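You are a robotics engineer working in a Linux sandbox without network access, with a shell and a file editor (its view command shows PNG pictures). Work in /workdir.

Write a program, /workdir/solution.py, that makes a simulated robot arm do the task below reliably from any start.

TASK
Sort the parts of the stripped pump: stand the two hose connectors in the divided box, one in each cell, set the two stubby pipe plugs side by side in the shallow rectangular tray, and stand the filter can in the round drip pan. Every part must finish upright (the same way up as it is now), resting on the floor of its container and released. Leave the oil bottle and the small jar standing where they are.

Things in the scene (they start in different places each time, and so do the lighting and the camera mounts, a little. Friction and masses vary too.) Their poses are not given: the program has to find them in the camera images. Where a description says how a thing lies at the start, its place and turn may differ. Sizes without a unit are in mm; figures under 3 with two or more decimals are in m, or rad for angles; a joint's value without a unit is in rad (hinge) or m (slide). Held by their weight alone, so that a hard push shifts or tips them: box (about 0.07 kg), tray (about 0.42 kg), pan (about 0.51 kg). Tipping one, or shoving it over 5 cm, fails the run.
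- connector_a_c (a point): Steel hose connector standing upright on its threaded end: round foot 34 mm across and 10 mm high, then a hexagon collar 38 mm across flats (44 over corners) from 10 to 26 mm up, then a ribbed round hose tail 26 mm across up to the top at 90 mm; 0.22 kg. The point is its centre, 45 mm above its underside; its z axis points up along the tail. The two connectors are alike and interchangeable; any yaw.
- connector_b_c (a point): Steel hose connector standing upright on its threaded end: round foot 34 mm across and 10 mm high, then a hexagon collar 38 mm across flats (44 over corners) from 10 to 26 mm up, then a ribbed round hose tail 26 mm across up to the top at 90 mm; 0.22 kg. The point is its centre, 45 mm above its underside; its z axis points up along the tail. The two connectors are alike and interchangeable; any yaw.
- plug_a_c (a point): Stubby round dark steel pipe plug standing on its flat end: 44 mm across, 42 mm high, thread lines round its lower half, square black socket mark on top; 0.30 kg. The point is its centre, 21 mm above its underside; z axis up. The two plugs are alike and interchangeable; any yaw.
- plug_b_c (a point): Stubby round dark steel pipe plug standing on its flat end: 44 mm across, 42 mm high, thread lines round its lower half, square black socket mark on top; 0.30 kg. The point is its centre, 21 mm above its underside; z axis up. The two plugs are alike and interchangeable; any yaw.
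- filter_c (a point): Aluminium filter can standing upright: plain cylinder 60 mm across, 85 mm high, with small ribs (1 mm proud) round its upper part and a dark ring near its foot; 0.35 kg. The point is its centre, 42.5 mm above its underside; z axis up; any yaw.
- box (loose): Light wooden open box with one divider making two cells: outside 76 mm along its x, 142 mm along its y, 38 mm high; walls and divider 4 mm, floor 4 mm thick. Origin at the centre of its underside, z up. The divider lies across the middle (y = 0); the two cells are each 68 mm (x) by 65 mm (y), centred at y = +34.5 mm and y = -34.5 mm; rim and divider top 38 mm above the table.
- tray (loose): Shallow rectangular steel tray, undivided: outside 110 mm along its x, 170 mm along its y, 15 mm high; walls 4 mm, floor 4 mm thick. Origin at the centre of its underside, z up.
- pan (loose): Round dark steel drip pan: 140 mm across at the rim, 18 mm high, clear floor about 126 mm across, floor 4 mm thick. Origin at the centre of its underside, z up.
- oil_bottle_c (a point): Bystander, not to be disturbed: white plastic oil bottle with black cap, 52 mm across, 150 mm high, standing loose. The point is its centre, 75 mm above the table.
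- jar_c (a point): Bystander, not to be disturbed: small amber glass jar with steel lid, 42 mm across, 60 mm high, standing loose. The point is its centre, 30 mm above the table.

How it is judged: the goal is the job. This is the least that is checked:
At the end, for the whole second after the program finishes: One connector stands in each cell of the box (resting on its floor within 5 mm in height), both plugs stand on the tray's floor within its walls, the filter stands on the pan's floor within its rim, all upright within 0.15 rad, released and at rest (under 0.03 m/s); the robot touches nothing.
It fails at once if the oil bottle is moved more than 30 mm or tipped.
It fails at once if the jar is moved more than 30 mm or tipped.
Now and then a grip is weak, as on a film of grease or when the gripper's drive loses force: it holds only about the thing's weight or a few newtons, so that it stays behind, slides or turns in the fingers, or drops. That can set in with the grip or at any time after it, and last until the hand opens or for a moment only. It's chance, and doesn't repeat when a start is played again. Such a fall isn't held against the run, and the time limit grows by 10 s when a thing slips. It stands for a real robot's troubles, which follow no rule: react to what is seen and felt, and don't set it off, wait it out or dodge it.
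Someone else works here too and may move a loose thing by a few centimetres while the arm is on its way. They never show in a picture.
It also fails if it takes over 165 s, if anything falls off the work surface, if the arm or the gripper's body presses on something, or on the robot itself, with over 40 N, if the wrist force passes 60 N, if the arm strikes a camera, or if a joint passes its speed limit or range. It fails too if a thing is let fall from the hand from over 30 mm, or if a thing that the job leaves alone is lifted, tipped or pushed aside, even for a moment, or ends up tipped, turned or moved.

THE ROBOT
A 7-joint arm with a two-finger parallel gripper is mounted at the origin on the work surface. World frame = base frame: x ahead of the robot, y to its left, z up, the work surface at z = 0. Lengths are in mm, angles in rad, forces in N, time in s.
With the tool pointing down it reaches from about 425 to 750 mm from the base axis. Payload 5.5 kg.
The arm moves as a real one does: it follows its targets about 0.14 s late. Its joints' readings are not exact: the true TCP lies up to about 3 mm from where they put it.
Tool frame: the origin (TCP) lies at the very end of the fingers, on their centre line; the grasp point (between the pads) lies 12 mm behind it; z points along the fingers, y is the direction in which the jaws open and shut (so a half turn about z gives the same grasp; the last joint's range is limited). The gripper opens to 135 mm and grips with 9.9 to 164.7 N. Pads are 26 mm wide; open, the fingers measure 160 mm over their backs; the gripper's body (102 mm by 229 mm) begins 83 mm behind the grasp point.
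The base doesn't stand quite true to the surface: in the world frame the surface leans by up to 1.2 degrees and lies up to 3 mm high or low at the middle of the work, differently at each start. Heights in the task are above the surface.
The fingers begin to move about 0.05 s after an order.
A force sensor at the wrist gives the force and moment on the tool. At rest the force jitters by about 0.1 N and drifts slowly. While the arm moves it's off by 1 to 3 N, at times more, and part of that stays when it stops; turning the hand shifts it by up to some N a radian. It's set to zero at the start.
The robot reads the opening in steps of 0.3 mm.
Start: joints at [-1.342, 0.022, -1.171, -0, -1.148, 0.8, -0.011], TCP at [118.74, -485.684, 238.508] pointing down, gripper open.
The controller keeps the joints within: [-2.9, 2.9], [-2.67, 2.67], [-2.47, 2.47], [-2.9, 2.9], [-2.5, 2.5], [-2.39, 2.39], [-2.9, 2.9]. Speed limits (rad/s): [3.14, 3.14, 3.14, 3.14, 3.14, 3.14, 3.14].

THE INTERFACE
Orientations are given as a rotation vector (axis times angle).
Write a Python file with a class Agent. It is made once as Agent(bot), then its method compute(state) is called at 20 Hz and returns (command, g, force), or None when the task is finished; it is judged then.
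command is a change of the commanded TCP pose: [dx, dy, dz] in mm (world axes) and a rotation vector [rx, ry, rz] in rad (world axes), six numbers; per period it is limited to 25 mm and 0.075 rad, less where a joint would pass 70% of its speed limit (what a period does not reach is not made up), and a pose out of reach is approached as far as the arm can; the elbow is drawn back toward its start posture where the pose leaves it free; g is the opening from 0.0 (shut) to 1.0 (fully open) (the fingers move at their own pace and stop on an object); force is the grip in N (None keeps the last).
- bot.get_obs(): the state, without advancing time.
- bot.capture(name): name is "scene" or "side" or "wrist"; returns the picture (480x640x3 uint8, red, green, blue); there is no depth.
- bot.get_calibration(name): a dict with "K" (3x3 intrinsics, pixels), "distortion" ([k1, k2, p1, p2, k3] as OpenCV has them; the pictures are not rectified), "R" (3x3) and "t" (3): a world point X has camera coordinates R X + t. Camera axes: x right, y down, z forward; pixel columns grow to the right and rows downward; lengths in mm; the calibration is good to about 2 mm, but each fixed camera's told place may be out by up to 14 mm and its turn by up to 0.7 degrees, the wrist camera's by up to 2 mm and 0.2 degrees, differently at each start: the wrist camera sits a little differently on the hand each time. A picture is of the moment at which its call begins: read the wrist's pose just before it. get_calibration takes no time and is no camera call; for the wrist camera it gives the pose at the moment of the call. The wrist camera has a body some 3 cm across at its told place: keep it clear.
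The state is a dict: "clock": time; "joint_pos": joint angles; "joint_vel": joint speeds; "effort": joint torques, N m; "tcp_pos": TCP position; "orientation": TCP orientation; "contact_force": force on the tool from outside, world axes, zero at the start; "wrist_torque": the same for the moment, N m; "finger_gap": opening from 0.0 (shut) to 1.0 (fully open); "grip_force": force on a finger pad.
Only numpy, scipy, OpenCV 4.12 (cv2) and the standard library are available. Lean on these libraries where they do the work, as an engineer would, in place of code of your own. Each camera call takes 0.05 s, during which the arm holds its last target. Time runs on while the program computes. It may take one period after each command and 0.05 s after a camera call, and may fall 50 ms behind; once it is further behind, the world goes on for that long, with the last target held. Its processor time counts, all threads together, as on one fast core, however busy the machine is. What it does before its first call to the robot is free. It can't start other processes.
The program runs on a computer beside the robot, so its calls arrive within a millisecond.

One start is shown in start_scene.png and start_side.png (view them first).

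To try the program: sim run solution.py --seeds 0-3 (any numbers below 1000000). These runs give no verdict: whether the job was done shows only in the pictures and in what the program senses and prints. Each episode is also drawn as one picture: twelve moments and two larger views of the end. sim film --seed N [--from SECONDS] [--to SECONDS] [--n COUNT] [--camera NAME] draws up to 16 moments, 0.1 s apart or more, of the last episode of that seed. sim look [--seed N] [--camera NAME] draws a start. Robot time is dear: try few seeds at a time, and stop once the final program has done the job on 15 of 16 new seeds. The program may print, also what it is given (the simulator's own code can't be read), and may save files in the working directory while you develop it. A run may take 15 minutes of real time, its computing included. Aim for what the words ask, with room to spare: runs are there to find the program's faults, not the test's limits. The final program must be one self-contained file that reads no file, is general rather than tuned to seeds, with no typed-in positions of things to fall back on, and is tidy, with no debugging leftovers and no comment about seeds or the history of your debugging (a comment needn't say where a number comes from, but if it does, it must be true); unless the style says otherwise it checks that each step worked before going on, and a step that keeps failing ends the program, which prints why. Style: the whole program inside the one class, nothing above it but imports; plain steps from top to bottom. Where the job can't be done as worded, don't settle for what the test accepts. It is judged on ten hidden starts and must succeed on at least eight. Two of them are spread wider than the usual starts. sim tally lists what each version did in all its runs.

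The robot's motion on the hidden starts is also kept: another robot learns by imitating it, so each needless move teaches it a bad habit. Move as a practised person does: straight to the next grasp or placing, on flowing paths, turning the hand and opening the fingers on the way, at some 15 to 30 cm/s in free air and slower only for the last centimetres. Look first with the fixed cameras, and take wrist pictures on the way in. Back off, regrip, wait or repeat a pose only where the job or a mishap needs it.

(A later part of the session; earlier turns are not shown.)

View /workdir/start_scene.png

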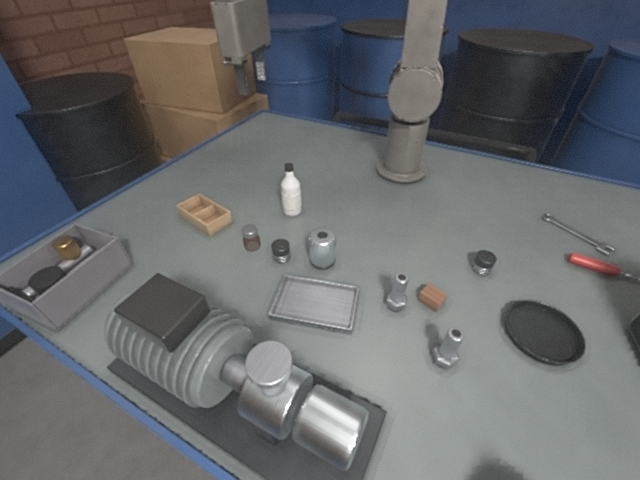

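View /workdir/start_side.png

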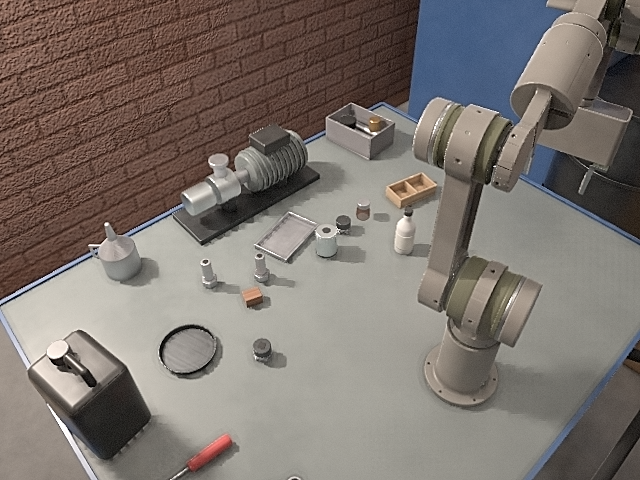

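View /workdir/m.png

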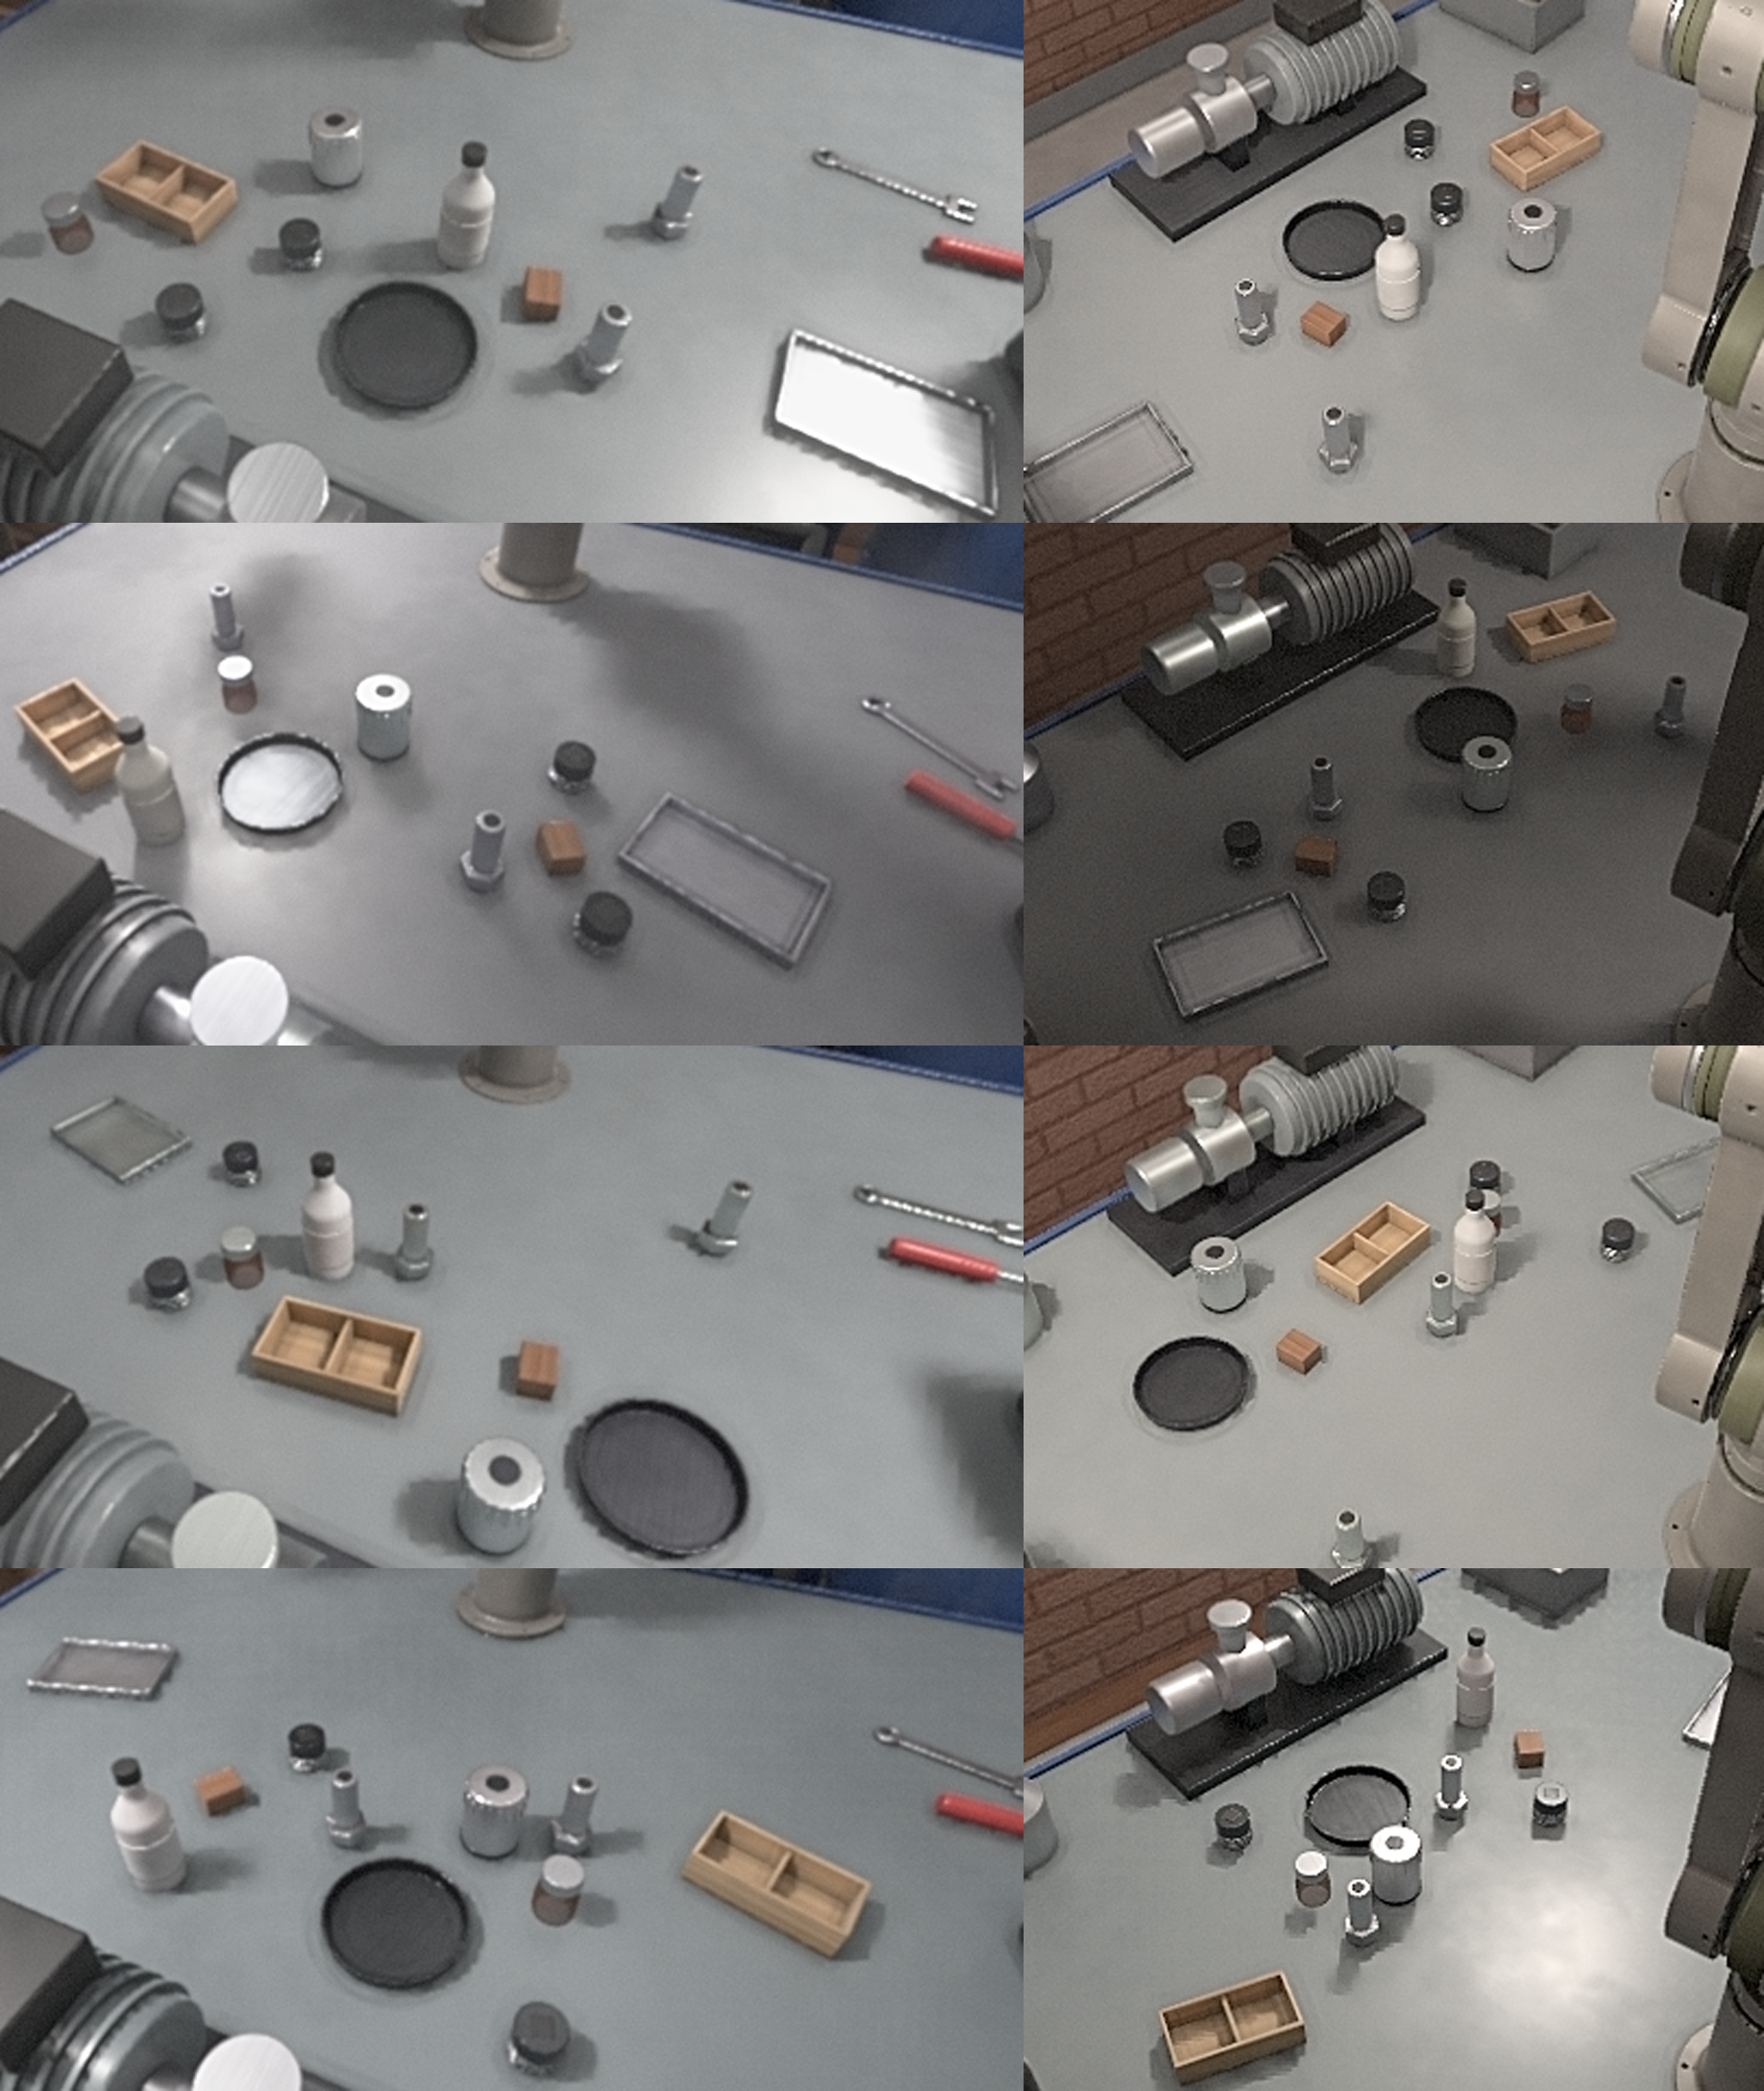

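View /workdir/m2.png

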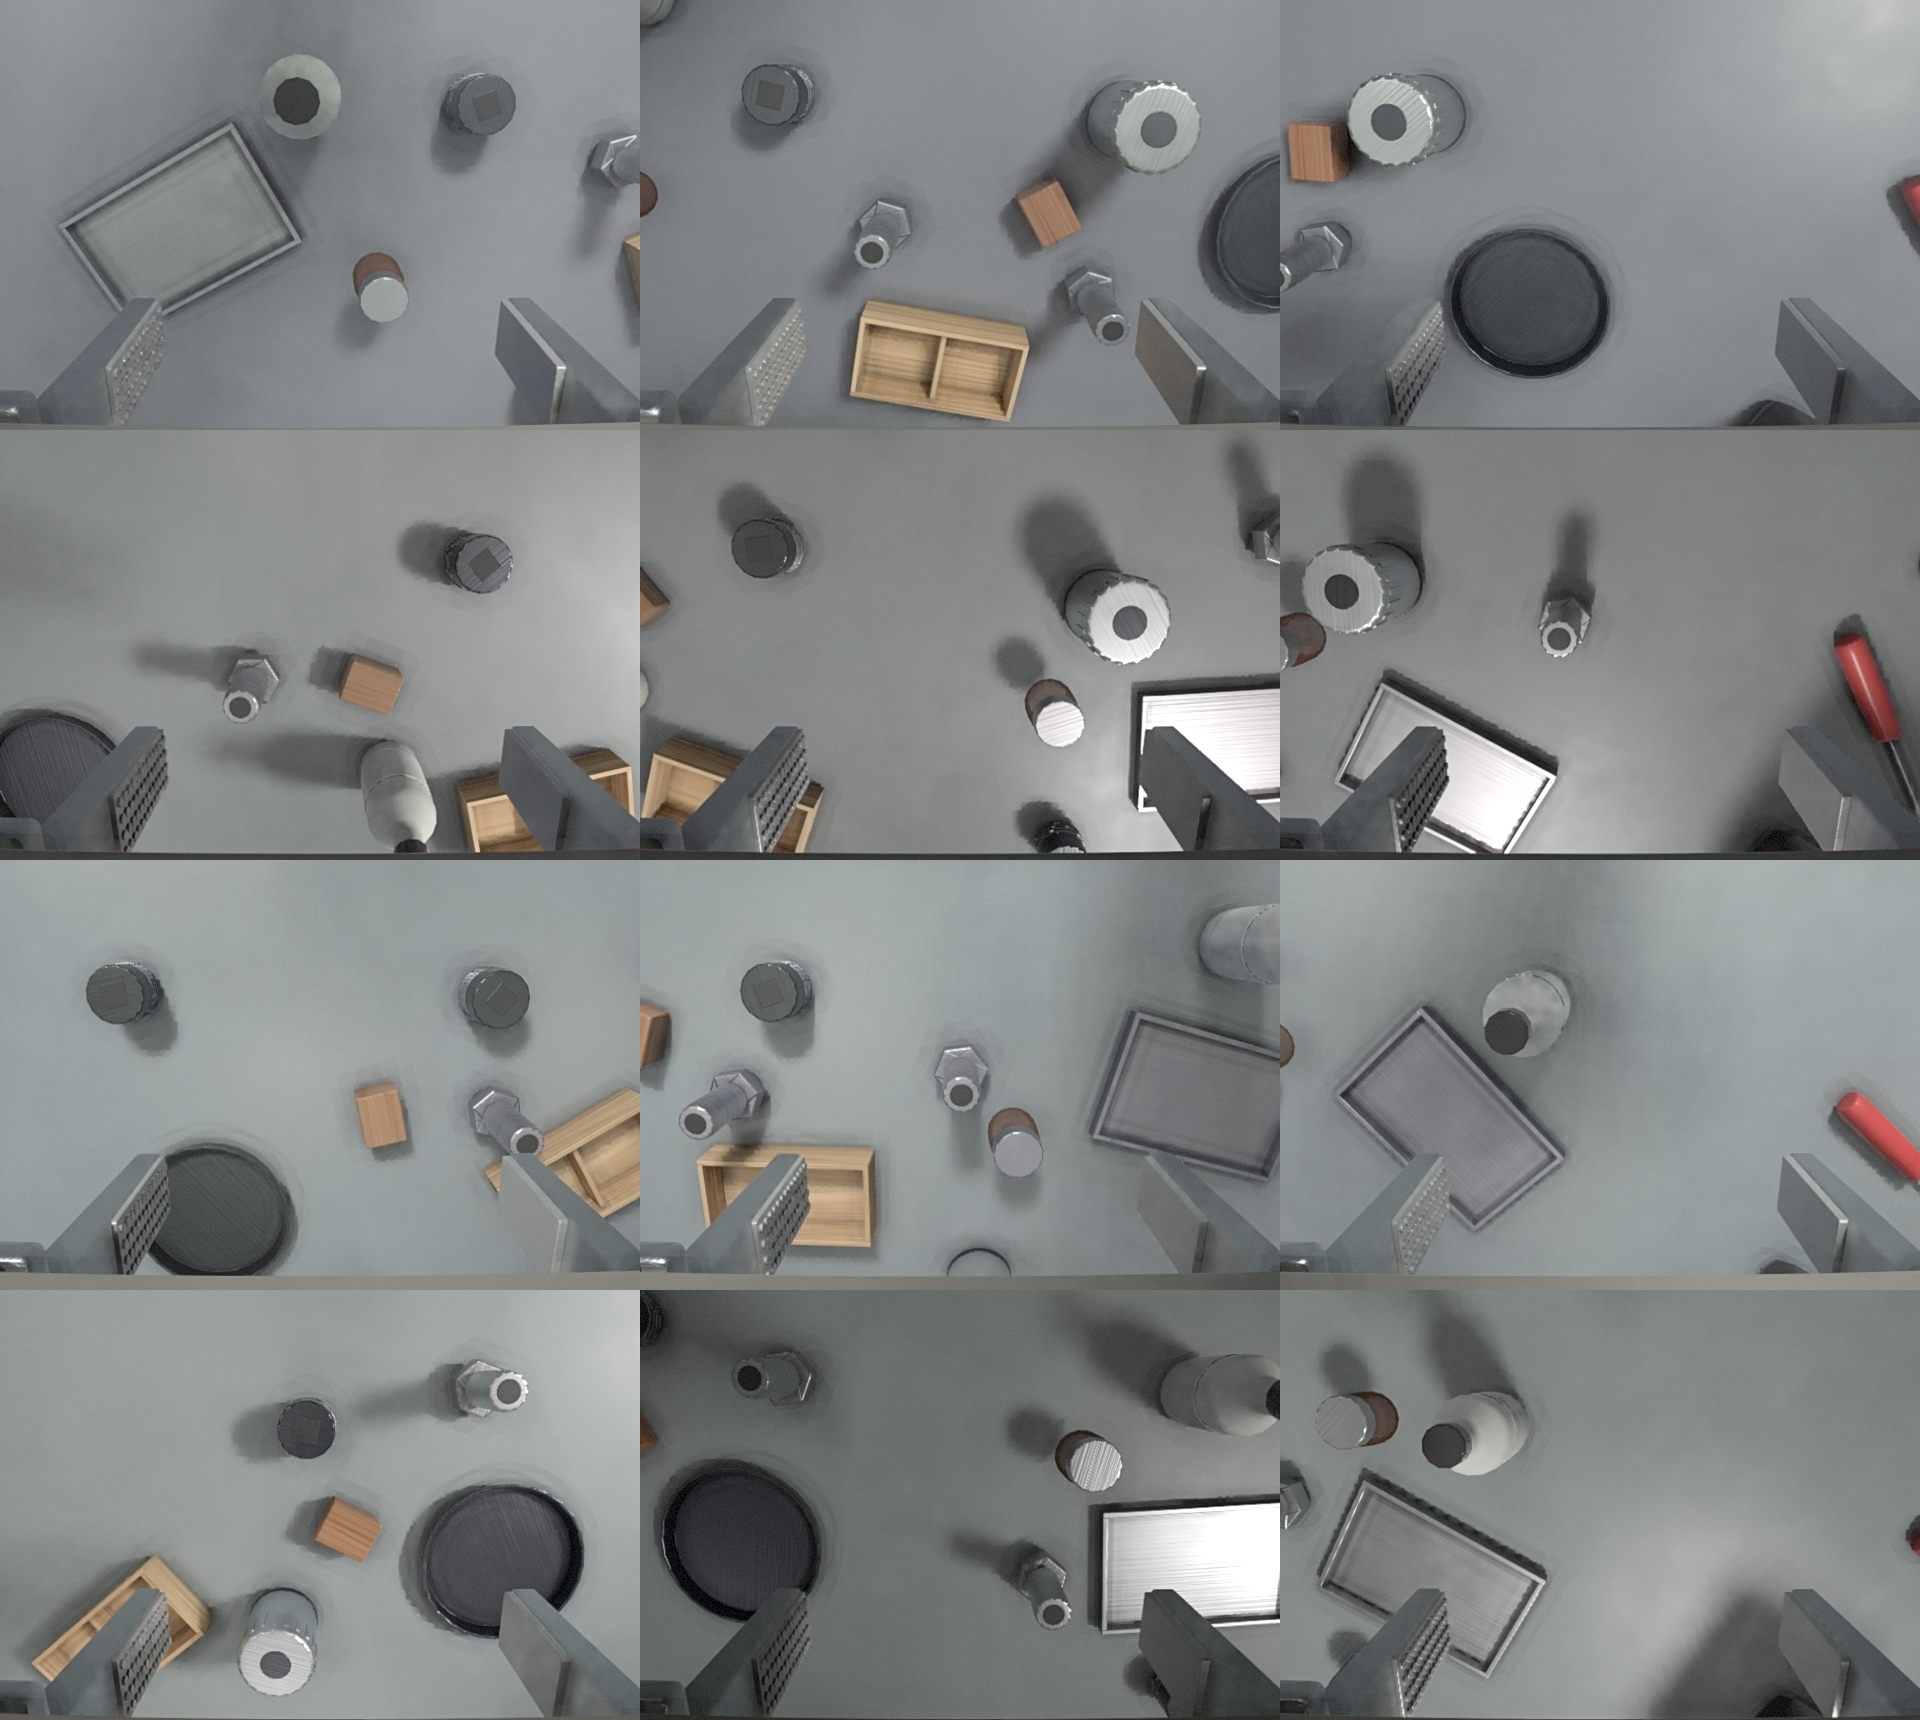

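```bash
cd /workdir; cat > dev/vis.py <<'E'
from types import SimpleNamespace as Record

import cv2
import numpy as np
from scipy import ndimage
from scipy.optimize import linear_sum_assignment
from scipy.spatial.transform import Rotation, Slerp


class Agent:
    # Round things: outline as (radius, height) from foot to top, radius of the dark bore
    # in the top. Oblong things: half length and width. "paint" gives the height bands
    # that look (dark, wood or amber), and "polar" marks a thing darker than the bench.
    SHAPES = {
        "box": dict(count=1, half=(38, 71), top=38, bars=(-2, 2), paint=[(30, 38, 0, 0.8)]),
        "pan": dict(count=1, outline=[(66, 0), (70, 18)], polar=0.6),
        "bottle": dict(count=1, polar=0, paint=[(134, 150, 0.5, 0), (20, 100, -0.3, -0.5)],
                       outline=[(26, 0), (26, 90), (21, 106), (11, 120), (11, 133), (13, 134), (13, 150)]),
        "filter": dict(count=1, outline=[(30, 0), (30.5, 85)], bore=12, paint=[(20, 70, 0, -0.5)]),
        "tray": dict(count=1, half=(55, 85), top=15, bars=(), paint=[(10, 15, 0, -0.5)]),
        "plug": dict(count=2, outline=[(22, 0), (22, 42)], polar=0.4, paint=[(24, 40, 0.4, -0.5)]),
        "connector": dict(count=2, bore=8, paint=[(10, 80, 0, -0.5)],
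                          outline=[(17, 0), (17, 10), (20.5, 10), (20.5, 26), (13, 26), (13, 90)]),
        "block": dict(count=1, outline=[(22, 0), (22, 28)], paint=[(8, 28, 0, 0.8)]),
        "jar": dict(count=1, outline=[(21, 0), (21, 44), (19, 49), (19, 60)],
                    paint=[(5, 30, 0.1, 0.6), (58, 60, 0, -0.5)]),
    }

    def __init__(self, bot):
        cv2.setNumThreads(1)
        self.bot = bot
        self.shapes = {kind: self.make_shape(kind, **spec) for kind, spec in self.SHAPES.items()}

    def make_shape(self, kind, count, outline=None, half=None, top=None, bars=(), bore=0, polar=0, paint=()):
        if outline:
            outline = np.array(outline, float)
            top = outline[-1, 1]
        radius = np.hypot(*half) if half else outline[:, 0].max()
        return Record(kind=kind, count=count, outline=outline, half=half, top=top, bars=bars,
                      bore=bore, polar=polar, paint=paint, radius=radius)

    def take_picture(self, name):
        cal = self.bot.get_calibration(name)
        image = np.asarray(self.bot.capture(name))
        R, t, K = (np.asarray(cal[key], float) for key in "RtK")
        view = Record(name=name, R=R, t=t, K=K, dist=np.asarray(cal["distortion"], float), eye=-R.T @ t, image=image)
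        view.scale = 0.5 if name == "wrist" else 1.0
        small = cv2.resize(image, None, fx=view.scale, fy=view.scale, interpolation=cv2.INTER_AREA)
        view.features = self.features(small)
        return view

    @staticmethod
    def features(image):
        """Per pixel: edge direction (2), signed gradient (2), darkness and wood colour."""
        log = np.log(cv2.GaussianBlur(image.astype(np.float32), (0, 0), 0.9) + 15)
        gx = cv2.Sobel(log, -1, 1, 0, scale=1 / 8)
        gy = cv2.Sobel(log, -1, 0, 1, scale=1 / 8)
        mean = lambda a: cv2.transform(a, np.full((1, 3), 1 / 3))
        xx, yy, xy = mean(gx * gx), mean(gy * gy), mean(gx * gy)
        weak, strong = xx + yy + 0.03 ** 2, np.sqrt(xx + yy + 0.08 ** 2)
        bench = cv2.medianBlur(cv2.resize(image, None, fx=0.25, fy=0.25, interpolation=cv2.INTER_AREA), 25)
        tint = np.log(cv2.resize(bench, image.shape[1::-1]) + np.float32(15)) - log
        dark = np.clip(mean(tint) / 0.6, -1, 1)
        redness = log[..., 0] - log[..., 2]
        warm = np.clip((redness - np.median(redness[::8, ::8]) - 0.08) / 0.25, 0, 1)
        return cv2.merge([(xx - yy) / weak, 2 * xy / weak, mean(gx) / strong, mean(gy) / strong, dark, warm])

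    @staticmethod
    def project(view, points):
        cam = np.einsum("ij,...j->...i", view.R, points) + view.t
        ray = cam[..., :2] / np.maximum(cam[..., 2:], 1)
        r2 = np.minimum((ray ** 2).sum(-1, keepdims=True), 3)
        return ray * (1 + view.dist[0] * r2 + view.dist[1] * r2 ** 2) * view.K[0, 0] + view.K[:2, 2]

    @staticmethod
    def inside(shape, p):
        level = (p[..., 2] > 0) & (p[..., 2] < shape.top)
        if shape.half:
            return level & (np.abs(p[..., :2]) < np.subtract(shape.half, 0.3)).all(-1)
        radius = np.interp(p[..., 2], shape.outline[:, 1], shape.outline[:, 0])
        return level & (np.hypot(p[..., 0], p[..., 1]) < radius - 0.3)

    def edges(self, shape, eye, step):
        """Edge points of a shape seen from eye (in its own frame): points, tangents, weights, polarities."""
        pieces = []

        def line(a, b, weight, polar=0):
            a, b = np.array(a, float), np.array(b, float)
            length = np.linalg.norm(b - a)
            n = max(1, round(length / step))
            pieces.append((a + (np.arange(n)[:, None] + 0.5) / n * (b - a), np.tile((b - a) / length, (n, 1)), weight, polar))

        def ring(r, z, weight, polar=0):
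            n = max(10, round(2 * np.pi * r / step))
            a = np.arange(n) * 2 * np.pi / n
            pieces.append((np.c_[r * np.cos(a), r * np.sin(a), np.full(n, z)], np.c_[-np.sin(a), np.cos(a), 0 * a], weight, polar))

        if shape.half:
            corners = np.array([(1, 1), (-1, 1), (-1, -1), (1, -1)])
            for inset, z, weight in ((0, shape.top, 1), (4, shape.top, 1), (0, 0, 0.6)):
                c = corners * np.subtract(shape.half, inset)
                for i in range(4):
                    line((*c[i - 1], z), (*c[i], z), weight)
            for y in shape.bars:
                line((4 - shape.half[0], y, shape.top), (shape.half[0] - 4, y, shape.top), 1)
        else:
            ring(*shape.outline[-1], 1, shape.polar)
            ring(*shape.outline[0], 0.7)
            if shape.bore:
                ring(shape.bore, shape.top, 1, 2)
            far = np.hypot(eye[0], eye[1])
            for (r0, z0), (r1, z1) in zip(shape.outline, shape.outline[1:]):
                if z1 - z0 > 2:
                    graze = (r0 + (r1 - r0) / (z1 - z0) * (eye[2] - z0)) / max(far, 1e-6)
                    for side in (-1, 1) if abs(graze) < 0.9 else ():
                        a = np.arctan2(eye[1], eye[0]) + side * np.arccos(graze)
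                        line((r0 * np.cos(a), r0 * np.sin(a), z0), (r1 * np.cos(a), r1 * np.sin(a), z1), 1)
        points, tangents = (np.vstack([piece[i] for piece in pieces]) for i in (0, 1))
        weights, polar = (np.concatenate([np.full(len(piece[0]), piece[i], float) for piece in pieces]) for i in (2, 3))
        sight = (eye - points) / np.linalg.norm(eye - points, axis=1, keepdims=True)
        hidden = self.inside(shape, points + np.array([2, 5, 10, 20, 35, 50, 70])[:, None, None] * sight).any(0)
        weights *= np.linalg.norm(np.cross(tangents, sight), axis=1)
        return points[~hidden], tangents[~hidden], weights[~hidden], polar[~hidden]

    def template(self, view, shape, pos, turn):
        """Offsets from pos, and the weights with which the features at them count."""
        eye = turn.T @ (view.eye - pos)
        points, tangents, weights, polar = self.edges(shape, eye, 16 if shape.radius > 50 else 8)
        points = points @ turn.T
        along = self.project(view, pos + points + tangents @ turn.T) - self.project(view, pos + points)
        a = np.arctan2(along[:, 1], along[:, 0]) + np.pi / 2
        rows = np.c_[np.cos(2 * a), np.sin(2 * a), polar * np.cos(a), polar * np.sin(a), 0 * a, 0 * a]
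        rows *= weights[:, None] / weights.sum()
        for low, high, dark, warm in shape.paint:
            z = np.linspace(low, high, 9)
            if shape.half:
                xy = np.array([(i, j) for i in (-0.75, 0, 0.75) for j in (-0.85, 0, 0.85)]) * shape.half
            else:
                a = np.arctan2(eye[1], eye[0]) + np.tile([-0.7, 0, 0.7], 3)
                xy = 0.85 * np.interp(z, *shape.outline.T[::-1])[:, None] * np.c_[np.cos(a), np.sin(a)]
            points = np.vstack([points, np.c_[xy, z] @ turn.T])
            rows = np.vstack([rows, np.tile([0, 0, 0, 0, dark / 9, warm / 9], (9, 1))])
        return points, rows.astype(np.float32)

    def match(self, view, shape, spots, turn):
        """How well the shape fits the picture at each of some nearby spots."""
        middle = spots.mean(0)
        points, rows = self.template(view, shape, middle, turn)
        pattern = (self.project(view, middle + points) - self.project(view, middle)) * view.scale
        probe = np.eye(3) * 10
        bend = (self.project(view, middle + points + probe[:, None]) - self.project(view, middle + probe)[:, None]) * view.scale - pattern
        base = (self.project(view, spots) + 0.5) * view.scale - 0.5
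        shift = np.einsum("sk,kp->sp", ((spots - middle) / 10).astype(np.float32), bend.reshape(3, -1).astype(np.float32))
        pixels = shift.reshape(len(spots), -1, 2) + pattern.astype(np.float32) + base[:, None].astype(np.float32)
        found = cv2.remap(view.features, pixels, None, cv2.INTER_NEAREST)
        return np.einsum("sp,p->s", found.reshape(len(spots), -1), rows.ravel())

    @staticmethod
    def yawed(yaw):
        c, s = np.cos(yaw), np.sin(yaw)
        return np.array([[c, -s, 0], [s, c, 0], [0, 0, 1]])

    def score_map(self, view, shape, grid, wanted):
        best, yaws = np.zeros(grid.shape[:2]), np.zeros(grid.shape[:2])
        tile = 60 if shape.half else 40
        for i in range(0, grid.shape[0], tile):
            for j in range(0, grid.shape[1], tile):
                stride = 2 if shape.half else 1
                part = np.s_[i:i + tile:stride, j:j + tile:stride]
                here = wanted[part]
                if here.any():
                    turns = np.arange(0, np.pi, np.pi / 24) if shape.half else np.zeros(1)
                    scores = np.array([self.match(view, shape, grid[part][here], self.yawed(yaw)) for yaw in turns])
                    best[part][here], yaws[part][here] = scores.max(0), turns[scores.argmax(0)]
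        return best, yaws
E
cat > dev/t1.py <<'E'
import sys,pickle,time; sys.path.insert(0,'dev')
from vis import *
class Bot:
    def __init__(s,f): s.P=pickle.load(open(f,'rb'))['pics']; s.i=None
    def get(s,n): return s.P[s.i] if s.i is not None else [p for p in s.P if p['name']==n][0]
    def get_calibration(s,n): return s.get(n)['cal']
    def capture(s,n): return s.get(n)['img']
    def get_obs(s): return s.get('wrist')['obs']
def draw(A,v,im,shape,pos,turn,col,z=2):
    p=A.edges(shape,turn.T@(v.eye-pos),3)[0]
    for u in A.project(v,pos+p@turn.T): cv2.circle(im,tuple(((u+.5)*z-.5).round().astype(int)),0,col,-1)
if __name__=='__main__':
  out=[]
  for seed in map(int,sys.argv[1:]):
    A=Agent(Bot(f'data/start{seed:02d}.pk'))
    x,y=np.meshgrid(np.arange(200,800,3.),np.arange(-660,660,3.),indexing='ij'); G=np.dstack([x,y,0*x])
    W=(np.hypot(x,y)>380)&(np.hypot(x,y)<780)&(abs(np.arctan2(y,x))<1.1)
    row=[]
    for n in ('scene','side'):
        v=A.take_picture(n); im=cv2.resize(v.image[...,::-1],None,fx=2,fy=2,interpolation=2)
        for k,sh in A.shapes.items():
            t=time.time(); S,Y=A.score_map(v,sh,G,W); t=time.time()-t
            pk=np.argwhere((S==ndimage.maximum_filter(S,17))&(S>0.1)); pk=pk[np.argsort(-S[tuple(pk.T)])][:sh.count+2]
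            print(seed,n,k,round(t,2),[(int(G[tuple(p)][0]),int(G[tuple(p)][1]),round(float(S[tuple(p)]),2)) for p in pk])
            for p in pk[:sh.count]:
                draw(A,v,im,sh,G[tuple(p)],A.yawed(Y[tuple(p)]),(0,255,0)); cv2.putText(im,k,tuple((A.project(v,G[tuple(p)])*2+[0,30]).astype(int)),0,.4,(0,255,255))
        row.append(im[250:820,230:1280] if n=='scene' else im[250:820,200:1000])
    out.append(np.hstack(row))
  cv2.imwrite('m.png',np.vstack(out))
E
python3 dev/t1.py 0 8 13
```

View /workdir/m.png

```text
0 scene box 0.67 [(536, -282, 1.42), (536, -210, 0.86), (530, -342, 0.84)]
0 scene pan 0.05 [(608, 51, 1.22), (494, 450, 0.53), (536, -261, 0.5)]
0 scene bottle 0.09 [(455, 60, 0.88), (626, -48, 0.69), (395, 543, 0.69)]
0 scene filter 0.08 [(404, -120, 0.72), (404, 45, 0.48), (575, 156, 0.45)]
0 scene tray 0.71 [(500, 474, 0.74), (506, 528, 0.47), (494, -48, 0.29)]
0 scene plug 0.06 [(668, -162, 1.17), (542, -96, 1.16), (620, -351, 0.7), (455, 54, 0.64)]
0 scene connector 0.07 [(548, 225, 0.99), (323, 267, 0.89), (407, -120, 0.88), (410, 45, 0.82)]
0 scene block 0.05 [(491, 156, 1.23), (509, -309, 1.14), (545, -237, 1.12)]
0 scene jar 0.07 [(476, 156, 0.88), (629, -336, 0.84), (485, -330, 0.78)]
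0 side box 0.68 [(518, -246, 1.36), (548, -288, 0.93), (512, -306, 0.86)]
0 side pan 0.05 [(590, 72, 1.04), (428, 651, 0.55), (437, 612, 0.49)]
0 side bottle 0.08 [(461, 75, 1.26), (356, -657, 0.72), (443, -3, 0.68)]
0 side filter 0.07 [(404, -96, 0.91), (629, -99, 0.44), (323, -633, 0.44)]
0 side tray 0.7 [(488, 486, 0.65), (434, 642, 0.44), (578, 60, 0.38)]
0 side plug 0.05 [(533, -72, 1.29), (653, -132, 1.28), (623, -318, 0.77), (446, 555, 0.73)]
0 side connector 0.06 [(335, 273, 1.09), (398, -93, 0.96), (302, -450, 0.92), (548, 234, 0.87)]
0 side block 0.05 [(491, 171, 1.28), (617, -312, 1.08), (515, -207, 1.07)]
0 side jar 0.06 [(617, -309, 1.0), (509, 168, 0.8), (569, -252, 0.77)]
8 scene box 0.67 [(632, -348, 1.39), (608, -414, 0.93), (656, -288, 0.89)]
8 scene pan 0.05 [(584, -105, 1.1), (587, -372, 0.44), (638, -303, 0.43)]
8 scene bottle 0.08 [(680, -189, 0.95), (479, -234, 0.68), (716, -225, 0.65)]
8 scene filter 0.07 [(467, -39, 1.09), (647, -234, 0.48), (719, -228, 0.38)]
8 scene tray 0.7 [(482, 330, 0.62), (602, -120, 0.44), (572, -90, 0.39)]
8 scene plug 0.05 [(422, 165, 1.15), (599, 243, 1.13), (467, -243, 0.85), (425, -282, 0.74)]
8 scene connector 0.06 [(587, 126, 1.1), (473, -36, 0.87), (650, -228, 0.83), (386, -318, 0.78)]
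8 scene block 0.05 [(635, -357, 1.2), (611, -414, 1.19), (602, -366, 1.08)]
8 scene jar 0.06 [(479, -231, 1.06), (584, -411, 0.8), (611, -420, 0.78)]
8 side box 0.67 [(608, -366, 1.43), (590, -432, 0.86), (278, 546, 0.44)]
8 side pan 0.05 [(554, -123, 1.0), (410, 636, 0.63), (629, -339, 0.46)]
8 side bottle 0.08 [(665, -210, 1.01), (413, -513, 1.0), (452, -63, 0.75)]
8 side filter 0.07 [(449, -57, 1.05), (710, -255, 0.5), (443, 213, 0.46)]
8 side tray 0.69 [(446, 330, 0.66), (344, -552, 0.43), (326, -510, 0.4)]
8 side plug 0.05 [(572, 228, 1.27), (398, 153, 1.22), (380, 597, 0.79), (584, -90, 0.78)]
8 side connector 0.06 [(374, -339, 1.14), (449, -54, 0.98), (566, 111, 0.95), (707, -249, 0.8)]
8 side block 0.05 [(512, 168, 1.15), (614, -324, 1.1), (593, -426, 1.09)]
8 side jar 0.06 [(467, -252, 1.01), (611, -450, 0.82), (524, 153, 0.81)]
13 scene box 0.67 [(596, 0, 1.59), (560, 36, 1.01), (590, 66, 0.93)]
13 scene pan 0.05 [(593, 297, 1.28), (578, -3, 0.46), (392, -432, 0.44)]
13 scene bottle 0.08 [(476, -69, 1.01), (641, 186, 0.65), (665, -111, 0.63)]
13 scene filter 0.07 [(683, 183, 0.91), (422, -99, 0.47), (455, -192, 0.42)]
13 scene tray 0.68 [(386, -432, 0.55), (704, 126, 0.34), (692, 24, 0.32)]
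13 scene plug 0.05 [(380, -240, 1.2), (590, -198, 1.2), (707, 183, 0.66), (464, 27, 0.63)]
13 scene connector 0.06 [(446, 21, 1.07), (686, 186, 0.97), (269, 321, 0.96), (428, -99, 0.74)]
13 scene block 0.05 [(533, 177, 1.23), (587, 33, 1.18), (593, -30, 1.15)]
13 scene jar 0.06 [(515, 174, 0.87), (530, -144, 0.85), (596, -78, 0.74)]
13 side box 0.67 [(584, 6, 1.45), (590, -54, 0.88), (410, -576, 0.53)]
13 side pan 0.05 [(575, 300, 1.34), (410, 651, 0.7), (422, -603, 0.44)]
13 side bottle 0.08 [(476, -72, 1.09), (665, 189, 0.86), (392, -435, 0.66)]
13 side filter 0.07 [(671, 186, 1.04), (509, -108, 0.44), (332, -189, 0.44)]
13 side tray 0.7 [(434, -636, 0.41), (344, -456, 0.41), (428, 636, 0.39)]
13 side plug 0.05 [(377, -240, 1.28), (572, -192, 1.09), (764, -150, 0.9), (764, -87, 0.75)]
13 side connector 0.06 [(272, 315, 1.08), (668, 186, 1.0), (443, 18, 0.92), (506, -102, 0.81)]
13 side block 0.05 [(527, 183, 1.22), (596, -15, 1.07), (572, 42, 1.01)]
13 side jar 0.06 [(545, 177, 0.78), (635, -39, 0.75), (626, 30, 0.75)]
```

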